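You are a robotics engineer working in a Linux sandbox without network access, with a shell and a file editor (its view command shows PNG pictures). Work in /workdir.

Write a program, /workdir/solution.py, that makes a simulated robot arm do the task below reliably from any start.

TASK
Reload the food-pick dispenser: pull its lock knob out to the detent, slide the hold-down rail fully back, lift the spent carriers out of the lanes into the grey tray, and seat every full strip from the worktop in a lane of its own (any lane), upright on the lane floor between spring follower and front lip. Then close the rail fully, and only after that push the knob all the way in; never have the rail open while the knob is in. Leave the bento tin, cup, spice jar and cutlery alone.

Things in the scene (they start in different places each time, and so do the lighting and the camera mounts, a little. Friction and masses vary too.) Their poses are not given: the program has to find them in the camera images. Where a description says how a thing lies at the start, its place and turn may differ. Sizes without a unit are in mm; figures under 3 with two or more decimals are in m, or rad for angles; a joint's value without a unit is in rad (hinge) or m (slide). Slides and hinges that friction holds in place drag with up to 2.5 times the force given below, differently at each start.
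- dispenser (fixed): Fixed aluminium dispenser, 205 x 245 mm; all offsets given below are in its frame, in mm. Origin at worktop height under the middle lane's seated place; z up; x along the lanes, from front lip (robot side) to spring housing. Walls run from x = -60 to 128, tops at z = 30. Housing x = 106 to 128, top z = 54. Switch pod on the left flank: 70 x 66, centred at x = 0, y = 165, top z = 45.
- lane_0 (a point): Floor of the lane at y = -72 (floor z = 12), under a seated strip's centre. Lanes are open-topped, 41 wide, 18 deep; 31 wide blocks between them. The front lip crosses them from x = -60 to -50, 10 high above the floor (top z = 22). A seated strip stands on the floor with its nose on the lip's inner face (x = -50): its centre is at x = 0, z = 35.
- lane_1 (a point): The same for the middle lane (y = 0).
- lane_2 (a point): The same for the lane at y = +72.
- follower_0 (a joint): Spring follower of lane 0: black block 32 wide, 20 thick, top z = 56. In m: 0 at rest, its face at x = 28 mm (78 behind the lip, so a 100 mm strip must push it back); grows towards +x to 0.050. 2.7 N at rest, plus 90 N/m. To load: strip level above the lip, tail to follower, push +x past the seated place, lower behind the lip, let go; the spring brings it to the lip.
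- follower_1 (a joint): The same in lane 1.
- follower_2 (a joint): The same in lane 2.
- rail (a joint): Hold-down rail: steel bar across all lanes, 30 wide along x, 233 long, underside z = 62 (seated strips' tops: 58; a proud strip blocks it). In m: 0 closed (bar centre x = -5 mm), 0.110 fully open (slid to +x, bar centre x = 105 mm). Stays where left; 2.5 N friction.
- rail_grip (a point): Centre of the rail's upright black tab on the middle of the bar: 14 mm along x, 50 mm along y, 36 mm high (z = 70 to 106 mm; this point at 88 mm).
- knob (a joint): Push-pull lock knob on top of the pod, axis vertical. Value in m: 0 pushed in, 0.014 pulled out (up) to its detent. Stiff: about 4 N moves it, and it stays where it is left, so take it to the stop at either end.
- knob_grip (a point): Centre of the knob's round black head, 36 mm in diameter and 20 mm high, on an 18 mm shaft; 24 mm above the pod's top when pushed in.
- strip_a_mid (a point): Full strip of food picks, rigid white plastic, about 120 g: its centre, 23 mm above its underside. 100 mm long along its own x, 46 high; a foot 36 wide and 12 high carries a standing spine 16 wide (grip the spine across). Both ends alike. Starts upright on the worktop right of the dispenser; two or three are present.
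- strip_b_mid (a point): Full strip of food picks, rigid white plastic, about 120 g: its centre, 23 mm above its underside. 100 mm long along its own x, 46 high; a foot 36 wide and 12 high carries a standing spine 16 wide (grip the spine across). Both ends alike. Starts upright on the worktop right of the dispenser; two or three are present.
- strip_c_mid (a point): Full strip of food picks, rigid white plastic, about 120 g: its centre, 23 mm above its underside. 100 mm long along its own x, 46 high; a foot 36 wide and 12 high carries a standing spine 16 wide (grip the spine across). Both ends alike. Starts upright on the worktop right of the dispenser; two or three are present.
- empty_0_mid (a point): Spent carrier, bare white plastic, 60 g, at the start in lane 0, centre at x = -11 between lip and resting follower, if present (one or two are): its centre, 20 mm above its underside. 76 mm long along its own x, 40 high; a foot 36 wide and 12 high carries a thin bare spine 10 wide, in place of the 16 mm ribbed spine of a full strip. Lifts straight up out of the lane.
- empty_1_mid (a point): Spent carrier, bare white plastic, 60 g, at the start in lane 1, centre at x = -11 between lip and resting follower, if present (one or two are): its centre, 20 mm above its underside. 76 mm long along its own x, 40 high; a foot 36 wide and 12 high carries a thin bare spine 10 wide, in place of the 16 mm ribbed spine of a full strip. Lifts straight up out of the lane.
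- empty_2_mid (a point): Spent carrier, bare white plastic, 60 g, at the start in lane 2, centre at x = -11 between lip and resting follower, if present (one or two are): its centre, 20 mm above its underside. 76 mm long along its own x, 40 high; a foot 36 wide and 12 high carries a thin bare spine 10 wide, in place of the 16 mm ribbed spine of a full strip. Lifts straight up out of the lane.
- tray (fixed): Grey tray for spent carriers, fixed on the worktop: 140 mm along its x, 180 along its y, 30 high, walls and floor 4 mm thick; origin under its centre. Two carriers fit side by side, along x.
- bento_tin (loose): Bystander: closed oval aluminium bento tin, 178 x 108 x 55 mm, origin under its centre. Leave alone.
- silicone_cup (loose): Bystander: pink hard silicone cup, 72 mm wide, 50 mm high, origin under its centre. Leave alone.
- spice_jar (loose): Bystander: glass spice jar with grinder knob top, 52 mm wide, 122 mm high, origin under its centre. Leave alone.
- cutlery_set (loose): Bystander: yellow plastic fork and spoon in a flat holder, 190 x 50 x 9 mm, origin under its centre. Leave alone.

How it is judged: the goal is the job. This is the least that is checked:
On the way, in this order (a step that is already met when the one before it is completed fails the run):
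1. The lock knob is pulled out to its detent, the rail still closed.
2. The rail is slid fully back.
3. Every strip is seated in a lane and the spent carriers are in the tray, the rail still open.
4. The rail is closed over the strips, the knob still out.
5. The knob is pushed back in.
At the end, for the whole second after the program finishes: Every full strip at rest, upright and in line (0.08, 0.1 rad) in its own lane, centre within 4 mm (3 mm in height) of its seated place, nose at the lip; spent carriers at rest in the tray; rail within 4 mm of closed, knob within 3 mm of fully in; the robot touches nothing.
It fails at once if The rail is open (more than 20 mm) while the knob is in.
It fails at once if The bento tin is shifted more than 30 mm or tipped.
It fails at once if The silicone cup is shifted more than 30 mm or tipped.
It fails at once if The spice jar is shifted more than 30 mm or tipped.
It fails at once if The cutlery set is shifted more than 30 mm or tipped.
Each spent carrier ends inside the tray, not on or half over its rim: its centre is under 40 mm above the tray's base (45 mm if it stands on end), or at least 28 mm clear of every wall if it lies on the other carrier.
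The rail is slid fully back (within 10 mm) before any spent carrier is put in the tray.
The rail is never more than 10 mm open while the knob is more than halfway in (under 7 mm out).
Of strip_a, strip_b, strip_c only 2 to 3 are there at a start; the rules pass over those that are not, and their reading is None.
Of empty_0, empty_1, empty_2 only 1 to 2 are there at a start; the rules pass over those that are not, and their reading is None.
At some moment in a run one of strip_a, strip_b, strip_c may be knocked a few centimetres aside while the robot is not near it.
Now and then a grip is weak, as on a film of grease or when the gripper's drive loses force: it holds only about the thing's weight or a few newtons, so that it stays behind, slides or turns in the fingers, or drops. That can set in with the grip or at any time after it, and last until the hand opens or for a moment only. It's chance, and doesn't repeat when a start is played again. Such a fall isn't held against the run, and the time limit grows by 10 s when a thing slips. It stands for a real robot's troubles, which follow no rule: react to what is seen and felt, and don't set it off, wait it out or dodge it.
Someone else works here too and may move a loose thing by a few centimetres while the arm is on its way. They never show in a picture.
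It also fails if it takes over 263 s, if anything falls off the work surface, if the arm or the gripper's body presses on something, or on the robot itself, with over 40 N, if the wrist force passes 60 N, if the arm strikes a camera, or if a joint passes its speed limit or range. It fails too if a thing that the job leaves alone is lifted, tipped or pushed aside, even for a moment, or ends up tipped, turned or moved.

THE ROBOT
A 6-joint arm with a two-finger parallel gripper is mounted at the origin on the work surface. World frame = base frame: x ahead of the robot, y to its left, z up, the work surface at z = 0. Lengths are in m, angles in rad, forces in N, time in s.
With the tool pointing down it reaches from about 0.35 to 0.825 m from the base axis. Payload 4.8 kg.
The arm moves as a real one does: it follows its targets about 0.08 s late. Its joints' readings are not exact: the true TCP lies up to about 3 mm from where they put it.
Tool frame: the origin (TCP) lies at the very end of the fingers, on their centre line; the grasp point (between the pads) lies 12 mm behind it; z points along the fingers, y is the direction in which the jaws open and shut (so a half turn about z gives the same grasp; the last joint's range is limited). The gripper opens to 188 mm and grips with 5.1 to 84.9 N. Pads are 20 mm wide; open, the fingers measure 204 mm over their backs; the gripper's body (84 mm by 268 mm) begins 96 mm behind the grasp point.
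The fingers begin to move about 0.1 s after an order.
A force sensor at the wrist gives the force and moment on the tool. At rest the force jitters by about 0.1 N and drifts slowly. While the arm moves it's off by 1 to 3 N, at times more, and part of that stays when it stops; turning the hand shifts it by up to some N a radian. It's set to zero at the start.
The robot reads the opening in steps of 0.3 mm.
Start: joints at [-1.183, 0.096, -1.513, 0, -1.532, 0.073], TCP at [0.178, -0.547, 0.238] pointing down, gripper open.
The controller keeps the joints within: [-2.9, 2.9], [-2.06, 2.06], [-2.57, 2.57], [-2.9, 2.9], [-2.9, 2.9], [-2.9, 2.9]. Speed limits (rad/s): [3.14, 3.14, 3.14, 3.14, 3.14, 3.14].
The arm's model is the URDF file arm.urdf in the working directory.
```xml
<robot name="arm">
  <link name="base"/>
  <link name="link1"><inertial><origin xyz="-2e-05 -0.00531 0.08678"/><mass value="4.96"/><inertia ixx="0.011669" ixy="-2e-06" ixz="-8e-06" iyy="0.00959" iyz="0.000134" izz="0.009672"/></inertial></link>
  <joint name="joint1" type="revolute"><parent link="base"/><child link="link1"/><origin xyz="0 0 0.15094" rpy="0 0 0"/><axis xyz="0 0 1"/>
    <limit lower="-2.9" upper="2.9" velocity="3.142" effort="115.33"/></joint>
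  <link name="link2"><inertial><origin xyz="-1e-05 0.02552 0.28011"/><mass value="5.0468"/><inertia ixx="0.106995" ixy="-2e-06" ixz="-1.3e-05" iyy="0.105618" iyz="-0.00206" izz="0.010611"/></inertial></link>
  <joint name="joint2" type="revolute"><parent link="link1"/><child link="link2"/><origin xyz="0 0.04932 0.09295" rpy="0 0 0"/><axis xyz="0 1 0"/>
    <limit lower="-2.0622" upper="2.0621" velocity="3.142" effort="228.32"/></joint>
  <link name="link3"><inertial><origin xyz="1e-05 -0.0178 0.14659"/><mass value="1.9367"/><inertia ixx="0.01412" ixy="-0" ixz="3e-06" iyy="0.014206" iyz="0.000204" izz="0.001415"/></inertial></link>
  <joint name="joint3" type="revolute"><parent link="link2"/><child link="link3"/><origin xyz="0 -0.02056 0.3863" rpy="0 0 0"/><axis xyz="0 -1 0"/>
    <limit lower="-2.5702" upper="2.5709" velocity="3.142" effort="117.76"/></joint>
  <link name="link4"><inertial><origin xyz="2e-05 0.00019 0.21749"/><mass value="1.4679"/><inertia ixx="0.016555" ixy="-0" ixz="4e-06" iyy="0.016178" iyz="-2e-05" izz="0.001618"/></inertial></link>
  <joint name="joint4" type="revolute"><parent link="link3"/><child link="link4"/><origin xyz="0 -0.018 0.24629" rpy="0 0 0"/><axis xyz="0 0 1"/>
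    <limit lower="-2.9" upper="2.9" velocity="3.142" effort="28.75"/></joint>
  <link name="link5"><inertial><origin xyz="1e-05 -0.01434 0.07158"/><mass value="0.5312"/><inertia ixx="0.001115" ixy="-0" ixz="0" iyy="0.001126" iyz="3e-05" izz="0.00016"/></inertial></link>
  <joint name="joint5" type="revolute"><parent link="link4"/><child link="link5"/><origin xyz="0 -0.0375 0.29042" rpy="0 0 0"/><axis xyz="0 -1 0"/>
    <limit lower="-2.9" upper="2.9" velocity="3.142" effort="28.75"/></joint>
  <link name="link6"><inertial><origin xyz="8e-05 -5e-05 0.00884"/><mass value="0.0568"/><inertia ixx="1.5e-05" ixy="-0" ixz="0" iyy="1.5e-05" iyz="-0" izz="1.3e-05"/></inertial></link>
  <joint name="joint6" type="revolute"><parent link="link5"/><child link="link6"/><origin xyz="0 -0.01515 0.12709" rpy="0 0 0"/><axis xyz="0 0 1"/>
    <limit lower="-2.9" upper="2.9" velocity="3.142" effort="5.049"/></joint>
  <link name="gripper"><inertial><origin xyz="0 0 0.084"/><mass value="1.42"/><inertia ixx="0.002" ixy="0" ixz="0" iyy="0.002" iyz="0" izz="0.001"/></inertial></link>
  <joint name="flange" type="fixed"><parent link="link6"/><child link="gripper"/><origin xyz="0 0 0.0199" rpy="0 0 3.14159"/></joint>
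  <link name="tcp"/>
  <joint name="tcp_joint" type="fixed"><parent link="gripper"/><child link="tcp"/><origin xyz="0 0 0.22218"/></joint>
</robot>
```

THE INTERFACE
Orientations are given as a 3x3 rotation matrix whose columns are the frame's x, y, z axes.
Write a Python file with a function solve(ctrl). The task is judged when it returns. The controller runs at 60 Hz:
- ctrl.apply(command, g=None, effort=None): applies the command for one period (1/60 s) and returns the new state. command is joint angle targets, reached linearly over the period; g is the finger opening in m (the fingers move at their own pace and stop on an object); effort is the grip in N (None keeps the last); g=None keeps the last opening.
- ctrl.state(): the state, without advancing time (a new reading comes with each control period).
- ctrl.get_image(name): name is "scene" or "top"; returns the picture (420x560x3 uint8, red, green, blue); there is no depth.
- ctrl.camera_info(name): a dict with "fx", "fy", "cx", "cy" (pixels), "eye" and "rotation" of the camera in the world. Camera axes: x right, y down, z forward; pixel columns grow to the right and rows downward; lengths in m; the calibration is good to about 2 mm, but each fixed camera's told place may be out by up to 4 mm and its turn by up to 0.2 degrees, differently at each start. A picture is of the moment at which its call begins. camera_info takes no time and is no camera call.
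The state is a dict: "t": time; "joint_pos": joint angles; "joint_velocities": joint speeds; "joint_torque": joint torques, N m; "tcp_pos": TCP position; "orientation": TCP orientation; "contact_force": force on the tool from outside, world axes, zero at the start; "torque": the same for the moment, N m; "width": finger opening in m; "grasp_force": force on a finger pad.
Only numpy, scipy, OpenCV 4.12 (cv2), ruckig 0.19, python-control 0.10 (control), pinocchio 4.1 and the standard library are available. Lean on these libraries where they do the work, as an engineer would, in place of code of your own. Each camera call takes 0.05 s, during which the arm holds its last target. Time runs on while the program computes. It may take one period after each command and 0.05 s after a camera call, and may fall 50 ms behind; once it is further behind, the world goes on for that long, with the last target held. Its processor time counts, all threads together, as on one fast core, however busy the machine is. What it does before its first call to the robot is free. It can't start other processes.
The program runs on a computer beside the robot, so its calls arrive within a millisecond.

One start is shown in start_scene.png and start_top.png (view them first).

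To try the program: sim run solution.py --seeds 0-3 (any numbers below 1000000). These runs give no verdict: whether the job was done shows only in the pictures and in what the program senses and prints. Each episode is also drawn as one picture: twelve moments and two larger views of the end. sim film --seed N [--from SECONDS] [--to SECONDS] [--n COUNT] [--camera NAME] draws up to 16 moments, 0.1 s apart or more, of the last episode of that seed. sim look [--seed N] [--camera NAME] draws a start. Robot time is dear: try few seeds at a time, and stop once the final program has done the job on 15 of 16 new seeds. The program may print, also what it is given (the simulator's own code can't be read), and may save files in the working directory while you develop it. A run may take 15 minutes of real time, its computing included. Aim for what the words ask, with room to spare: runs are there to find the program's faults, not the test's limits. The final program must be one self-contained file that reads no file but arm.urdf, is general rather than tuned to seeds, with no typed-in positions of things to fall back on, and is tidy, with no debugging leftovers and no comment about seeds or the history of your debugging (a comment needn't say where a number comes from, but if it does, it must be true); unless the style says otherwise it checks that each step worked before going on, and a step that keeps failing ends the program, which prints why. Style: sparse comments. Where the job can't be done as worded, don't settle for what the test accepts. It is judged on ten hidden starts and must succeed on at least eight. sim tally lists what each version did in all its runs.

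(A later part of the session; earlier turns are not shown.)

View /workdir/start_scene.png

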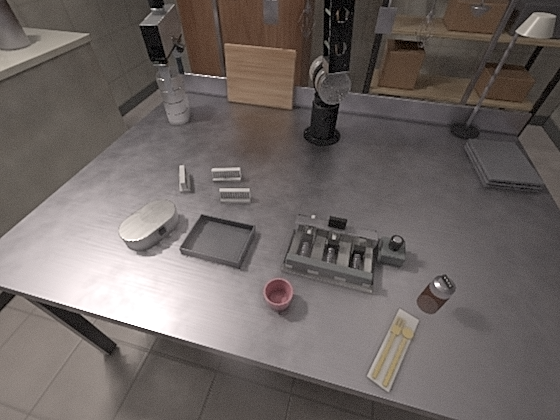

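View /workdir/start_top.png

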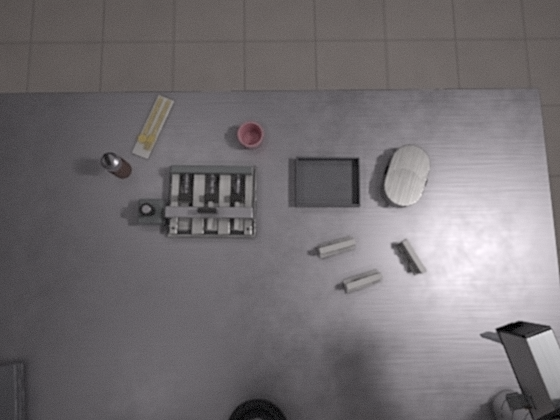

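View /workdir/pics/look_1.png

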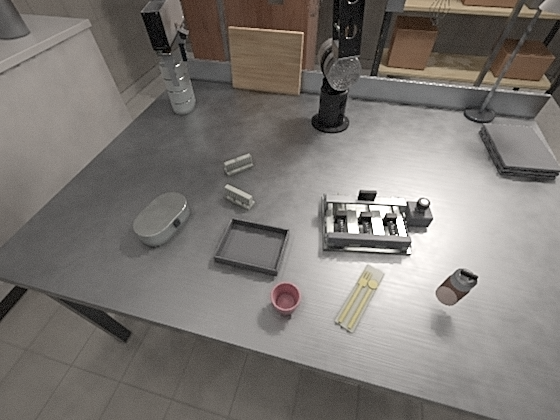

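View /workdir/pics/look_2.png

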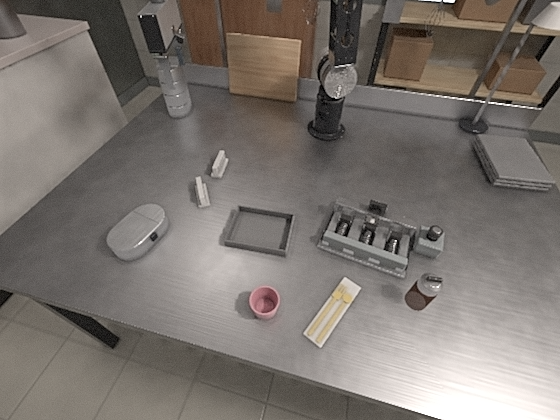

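```bash
cd /workdir; mkdir -p data; cat > cap.py <<'E'
import numpy as np, pickle, time
def solve(ctrl):
    d={}
    for n in ("top","scene"):
        d[n]=dict(info=ctrl.camera_info(n),imgs=[ctrl.get_image(n) for _ in range(4)])
    d['state']=ctrl.state()
    name="data/c_%d.pkl"%(int(abs(d['top']['info']['eye'][0])*1e7)%100000)
    pickle.dump(d,open(name,'wb'))
    print(name,d['top']['info'],d['scene']['info'],d['state'])
E
time sim run cap.py --seeds 0-11 > cap.log; head -c 4000 cap.log; ls data pics
```

```text
seed 0: ran (1.7 s)
  peaks (forces smoothed over 0.04 s; joint_speed as a share of its limit): {'wrist_N': 2.25, 'joint_speed': 0.01}
  printed:
    data/c_21610.pkl {'fx': 434.41762196242405, 'fy': 434.41762196242405, 'cx': 281.95803943861625, 'cy': 210.90018103712606, 'eye': array([ 0.38216108, -0.06570474,  1.21845778]), 'rotation': array([[ 1.23583970e-02, -9.85762239e-01,  1.67690424e-01],
           [-9.99923408e-01, -1.22955878e-02,  1.41286747e-03],
           [ 6.69100918e-04, -1.67695041e-01, -9.85838691e-01]])} {'fx': 281.73019104775403, 'fy': 281.73019104775403, 'cx': 278.9727065071885, 'cy': 210.95312060089643, 'eye': array([1.11102966, 0.05111691, 0.68875746]), 'rotation': array([[-0.22210723,  0.72485634, -0.65211323],
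           [ 0.97500563,  0.16902215, -0.14420659],
           [ 0.00569252, -0.6678434 , -0.74428005]])} {'t': 0.4, 'joint_pos': array([-1.18351886,  0.10109381, -1.51975822,  0.00459258, -1.528495  ,
            0.07323202]), 'joint_velocities': array([ 1.14622772e-03,  6.22655402e-03, -8.60536255e-03,  2.54911854e-03,
           -1.06250916e-05, -1.11167528e-03]), 'joint_torque': array([-1.13800504e-03, -2.24092739e+01,  1.96317689e+01, -1.22165180e+00,
           -3.04254244e-01, -1.01005396e-03]), 'tcp_pos': array([ 0.17886431, -0.54495688,  0.231967  ]), 'orientation': array([[ 0.30871243, -0.9511545 ,  0.00132028],
           [-0.95112119, -0.30868925,  0.00891245],
           [-0.00806956, -0.00400713, -0.99995941]]), 'contact_force': array([-0.35834258, -0.02785305, -0.74267069]), 'torque': array([-0.00754305,  0.00415991,  0.00484416]), 'grasp_force': 0.0, 'width': 0.188188}
seed 1: ran (1.7 s)
  peaks (forces smoothed over 0.04 s; joint_speed as a share of its limit): {'wrist_N': 2.25, 'joint_speed': 0.01}
  printed:
    data/c_39941.pkl {'fx': 434.41762196242405, 'fy': 434.41762196242405, 'cx': 281.95803943861625, 'cy': 210.90018103712606, 'eye': array([ 0.38399419, -0.04578374,  1.20193348]), 'rotation': array([[ 0.01406458, -0.98488177,  0.17265598],
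           [-0.9995085 , -0.01868611, -0.0251711 ],
           [ 0.02801682, -0.1722171 , -0.98466051]])} {'fx': 281.73019104775403, 'fy': 281.73019104775403, 'cx': 278.9727065071885, 'cy': 210.95312060089643, 'eye': array([1.09431527, 0.07128078, 0.69111093]), 'rotation': array([[-0.25530041,  0.74609998, -0.61494432],
           [ 0.96676682,  0.18807507, -0.17317529],
           [-0.01355039, -0.63871949, -0.76932035]])} {'t': 0.4, 'joint_pos': array([-1.18353553,  0.10110895, -1.51978011,  0.00457301, -1.52852271,
            0.07321071]), 'joint_velocities': array([-2.25326676e-03,  8.04987918e-03, -8.58190719e-03,  6.46426757e-04,
           -1.16804019e-03, -2.61036971e-05]), 'joint_torque': array([ 1.74990168e-02, -2.23963189e+01,  1.96471943e+01, -1.22498299e+00,
           -2.99557918e-01,  1.34428925e-02]), 'tcp_pos': array([ 0.17884135, -0.54494497,  0.23194775]), 'orientation': array([[ 0.30871755, -0.9511529 ,  0.00127788],
           [-0.95111899, -0.3086945 ,  0.00896499],
           [-0.00813261, -0.00398306, -0.999959  ]]), 'contact_force': array([ 0.21271063,  0.19751982, -0.86502484]), 'torque': array([ 4.78209568e-03,  6.60683812e-04, -5.21777922e-05]), 'grasp_force': 0.0, 'width': 0.188188}
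seed 2: ran (1.7 s)
  peaks (forces smoothed over 0.04 s; joint_speed as a share of its limit): {'wrist_N': 2.25, 'joint_speed': 0.01}
  printed:
    data/c_598.pkl {'fx': 434.41762196242405, 'fy': 434.41762196242405, 'cx': 281.95803943861625, 'cy': 210.90018103712606, 'eye': array([ 0.38005985, -0.07348595,  1.2009451 ]), 'rotation': array([[ 0.00263161, -0.9861111 ,  0.16606618],
           [-0.99953953,  0.0024262 ,  0.03024638],
           [-0.0302292 , -0.16606931, -0.98565064]])} {'fx': 281.73019104775403, 'fy': 281.73019104775403, 'cx': 278.9727065071885, 'cy': 210.95312060089643, 'eye': array([1.08419165, 0.07574348, 0.6852664 ]), 'rotation': array([[-0.25869419,  0.72516607, -0.63813124],
           [ 0.96587691,  0.202data:
c_21610.pkl
c_2736.pkl
c_29712.pkl
c_39941.pkl
c_53983.pkl
c_598.pkl
c_64282.pkl
c_67951.pkl
c_91522.pkl
c_91977.pkl
c_93594.pkl
c_94898.pkl

pics:
look_1.png
look_2.png
look_3.png

real	0m11.081s
user	0m0.024s
sys	0m0.005s
```

```bash
cd /workdir; i=0; for f in $(grep -o 'data/c_[0-9]*.pkl' cap.log); do mv $f data/s$i.pkl; i=$((i+1)); done
cat > util.py <<'E'
import pickle,numpy as np,cv2
def load(i): return pickle.load(open(f'data/s{i}.pkl','rb'))
def proj(info,P):
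    c=(np.asarray(P)-info['eye'])@info['rotation']
    return np.stack([info['fx']*c[...,0]/c[...,2]+info['cx'],info['fy']*c[...,1]/c[...,2]+info['cy']],-1)
def ortho(img,info,z,x0,x1,y0,y1,r):
    X,Y=np.meshgrid(np.arange(x1,x0,-r),np.arange(y1,y0,-r),indexing='ij')
    uv=proj(info,np.stack([X,Y,np.full_like(X,z)],-1)).astype('f4')
    return cv2.remap(img,uv[...,0],uv[...,1],cv2.INTER_CUBIC)
def save(n,a): cv2.imwrite(n,np.clip(a,0,255).astype('u1')[...,::-1] if a.ndim==3 else np.clip(a,0,255).astype('u1'))
def grid(l,c): 
    l=list(l)
    while len(l)%c: l.append(np.zeros_like(l[0]))
    return np.vstack([np.hstack(l[i:i+c]) for i in range(0,len(l),c)])
E
python3 -c "
from util import *
for n in ('top','scene'):
  l=[]
  for i in range(12):
    d=load(i)[n];a=np.array(d['imgs'],'f4');print(n,a.std(0,ddof=1).mean(),d['info']['eye'])
    m=a.mean(0)
    l.append(cv2.resize(m[80:330,80:480] if n=='top' else m[120:370,90:490],None,fx=1.6,fy=1.6,interpolation=cv2.INTER_CUBIC))
  save(n+'.png',grid(l,3))
"
```

View /workdir/top.png

View /workdir/scene.png

```text
top 2.2815654 [ 0.38216108 -0.06570474  1.21845778]
top 2.1096349 [ 0.38399419 -0.04578374  1.20193348]
top 2.2090027 [ 0.38005985 -0.07348595  1.2009451 ]
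top 2.1900375 [ 0.40919772 -0.07712563  1.23427698]
top 2.111417 [ 0.40027366 -0.07466885  1.22659279]
top 2.3547876 [ 0.38679513 -0.06607834  1.23368965]
top 2.1546798 [ 0.37948986 -0.06167812  1.19897753]
top 2.1033835 [ 0.36935944 -0.06552262  1.20988997]
top 2.0418293 [ 0.38297124 -0.05066712  1.23461099]
top 2.0771914 [ 0.3964283  -0.07204426  1.21785843]
top 2.0280304 [ 0.37915228 -0.07164069  1.22234431]
top 2.0537922 [ 0.3953984  -0.06449717  1.2353377 ]
scene 3.1932335 [1.11102966 0.05111691 0.68875746]
scene 2.7089212 [1.09431527 0.07128078 0.69111093]
scene 2.7308304 [1.08419165 0.07574348 0.6852664 ]
scene 2.3718703 [1.10054812 0.0750817  0.6858029 ]
scene 2.92407 [1.1242615  0.06633736 0.67837851]
scene 3.6534038 [1.12224853 0.07104064 0.68616783]
scene 2.9788542 [1.1126144  0.07739285 0.69400346]
scene 2.6077664 [1.08672609 0.05591633 0.66521364]
scene 2.787339 [1.10927882 0.08894211 0.68407779]
scene 3.0629768 [1.08346667 0.07008348 0.69300012]
scene 2.7847404 [1.12184203 0.06258094 0.6668047 ]
scene 3.0995827 [1.09328442 0.06552526 0.69818491]
```

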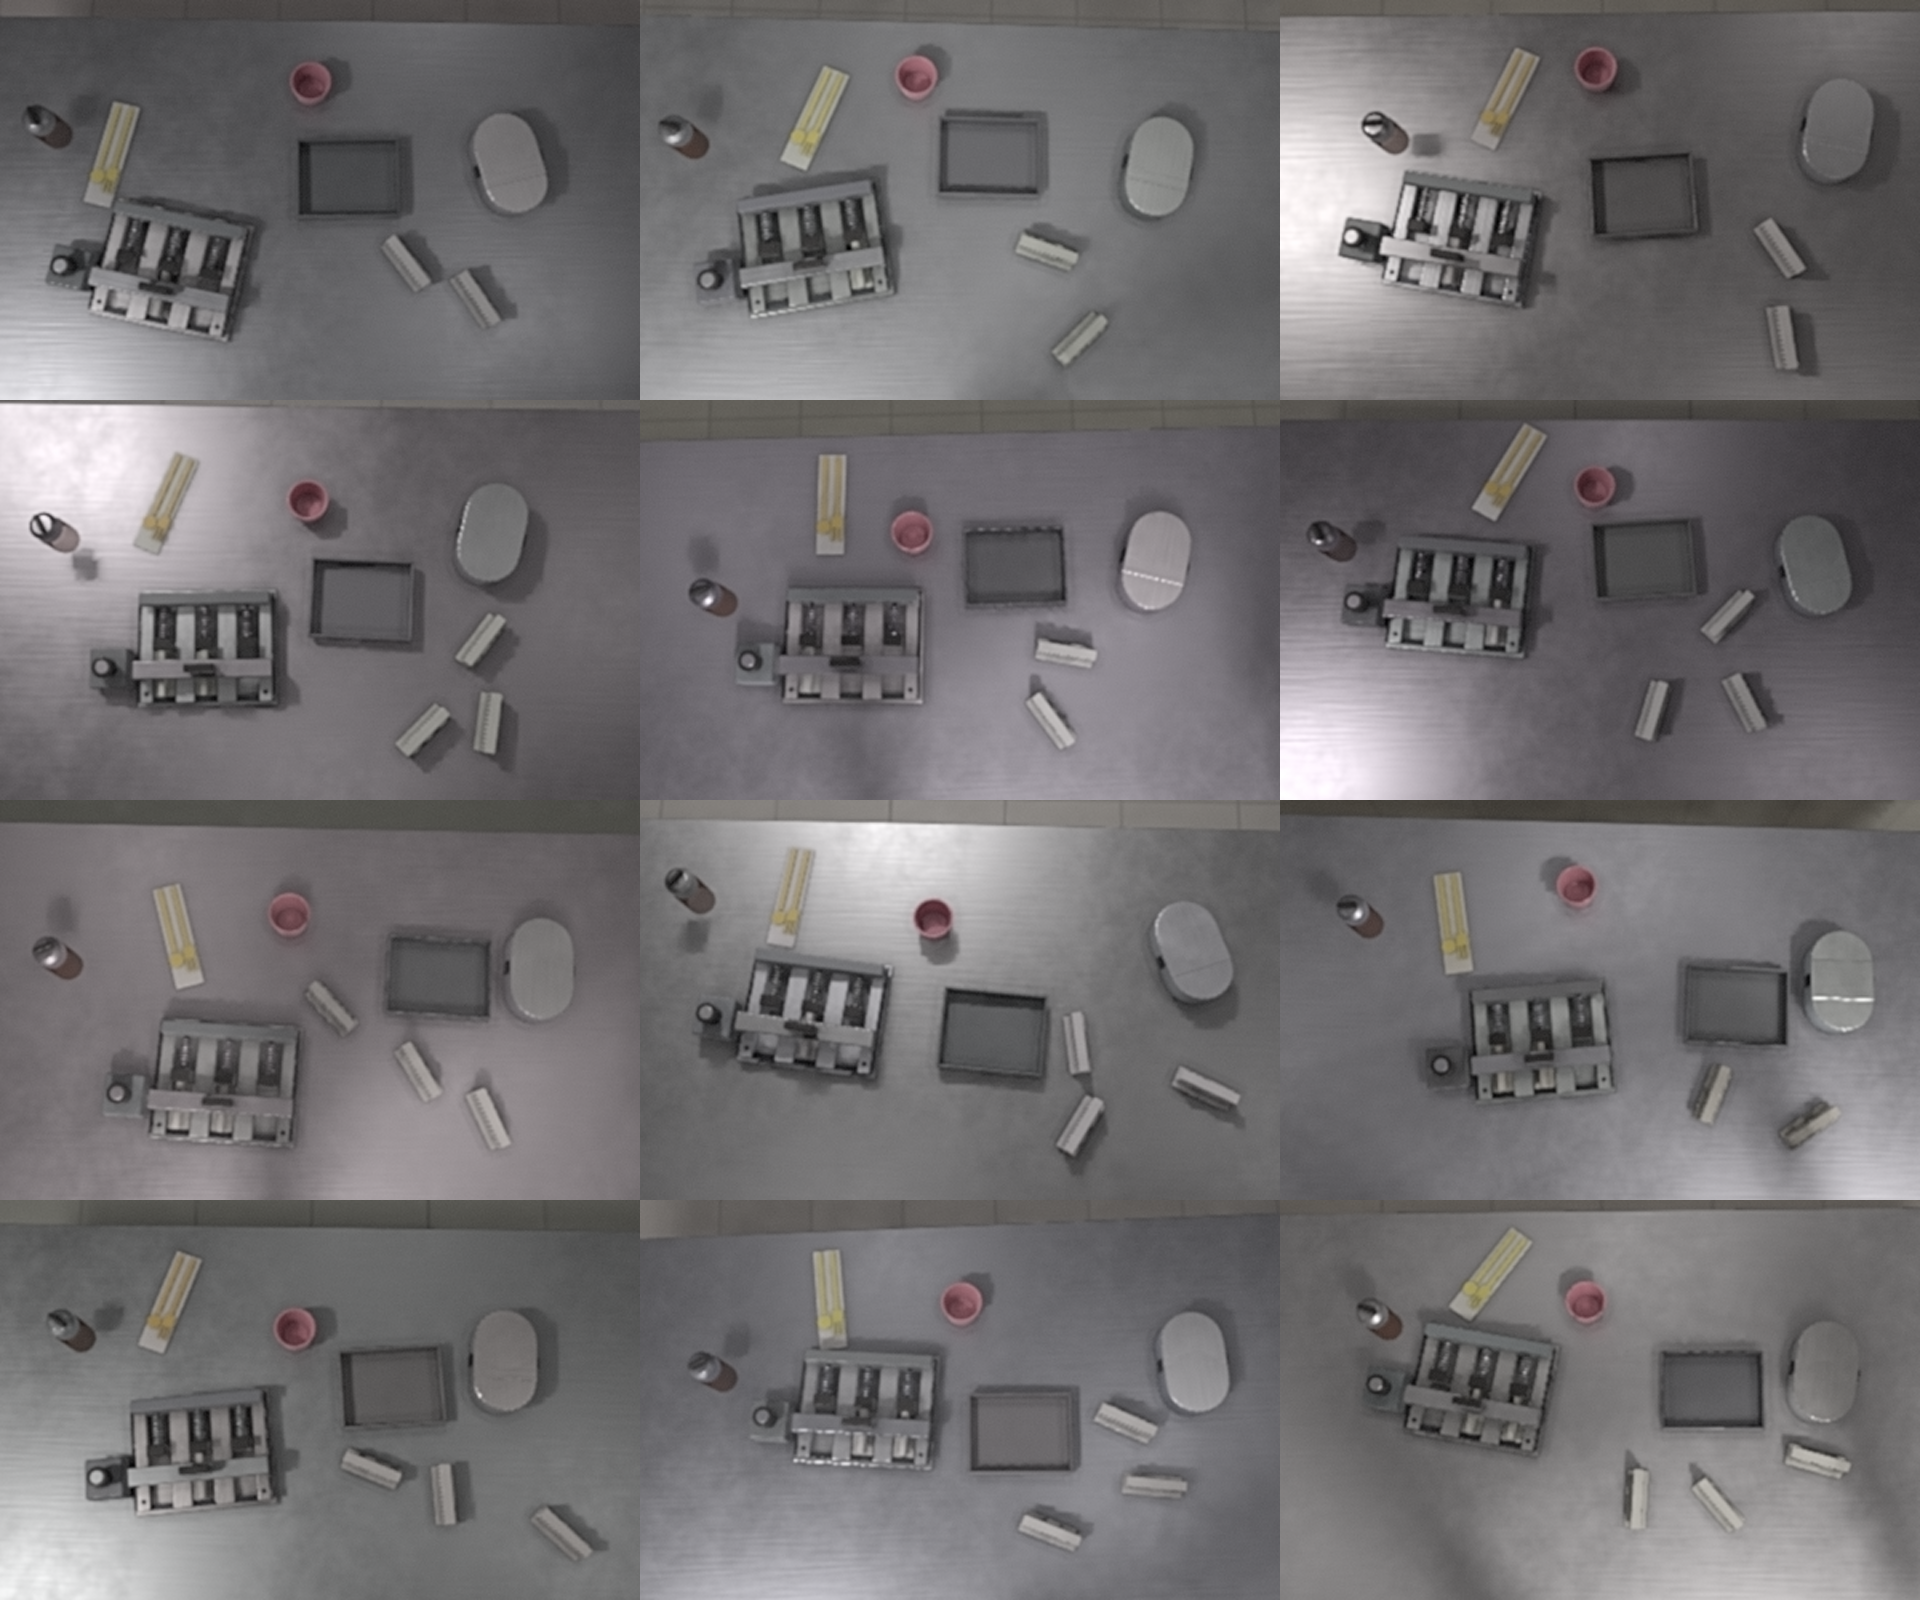

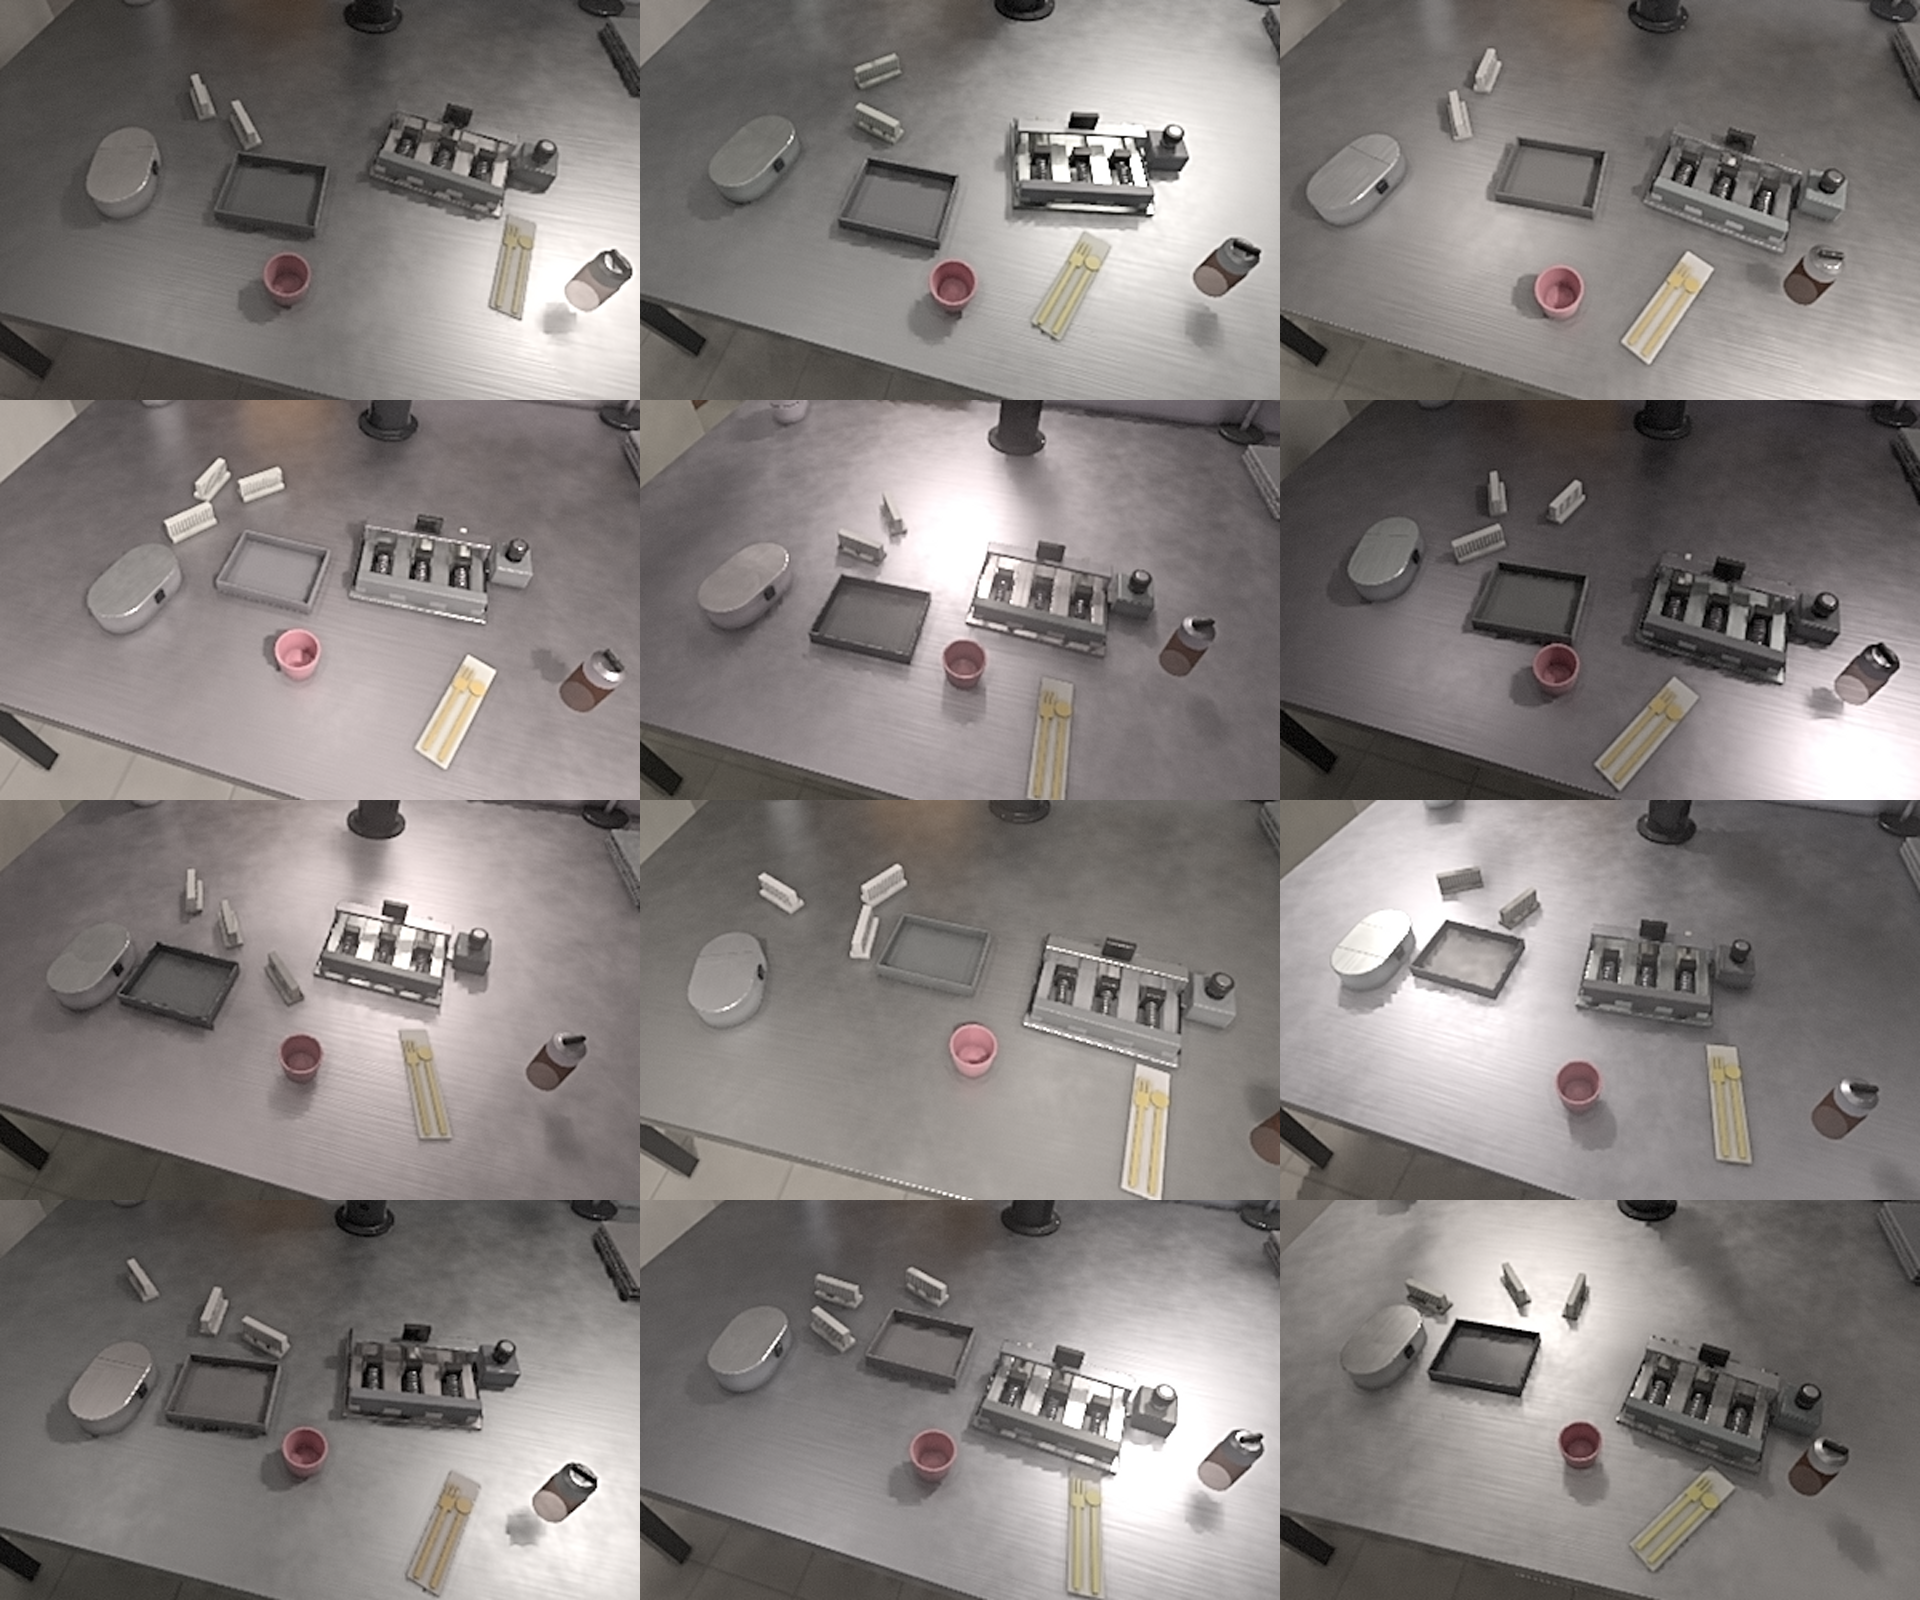

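```bash
cd /workdir; cat > t1.py <<'E'
from util import *
l=[]
for i in (0,4,6,8):
  for n in ('top','scene'):
    d=load(i)[n];m=np.array(d['imgs'],'f4').mean(0)
    L=np.log(m+8); y=L.mean(2); c=(L[...,0]*.3+L[...,1]*.7-L[...,2])
    c=c-(cv2.medianBlur(np.clip(c*500+128,0,255).astype('u1'),51)-128.)/500
    gx=cv2.Scharr(y,-1,1,0)/32;gy=cv2.Scharr(y,-1,0,1)/32;g=np.hypot(gx,gy)
    e=g/(cv2.GaussianBlur(g,(0,0),2)+.02)
    for a in (c*1500+100,e*150):
      l.append(cv2.resize(a[110:330,100:460] if n=='top' else a[130:350,100:460],None,fx=1.4,fy=1.4,interpolation=cv2.INTER_CUBIC))
save('z1.png',grid(l,4))
l=[]
for i in (3,4,7):
  for n in ('top','scene'):
    d=load(i)[n];m=np.array(d['imgs'],'f4').mean(0)
    l.append(ortho(m,d['info'],.03,.35,.72,-.05,.40,.0006)*1.3)
save('z2.png',grid(l,2))
E
python3 t1.py
```

View /workdir/z1.png

View /workdir/z2.png

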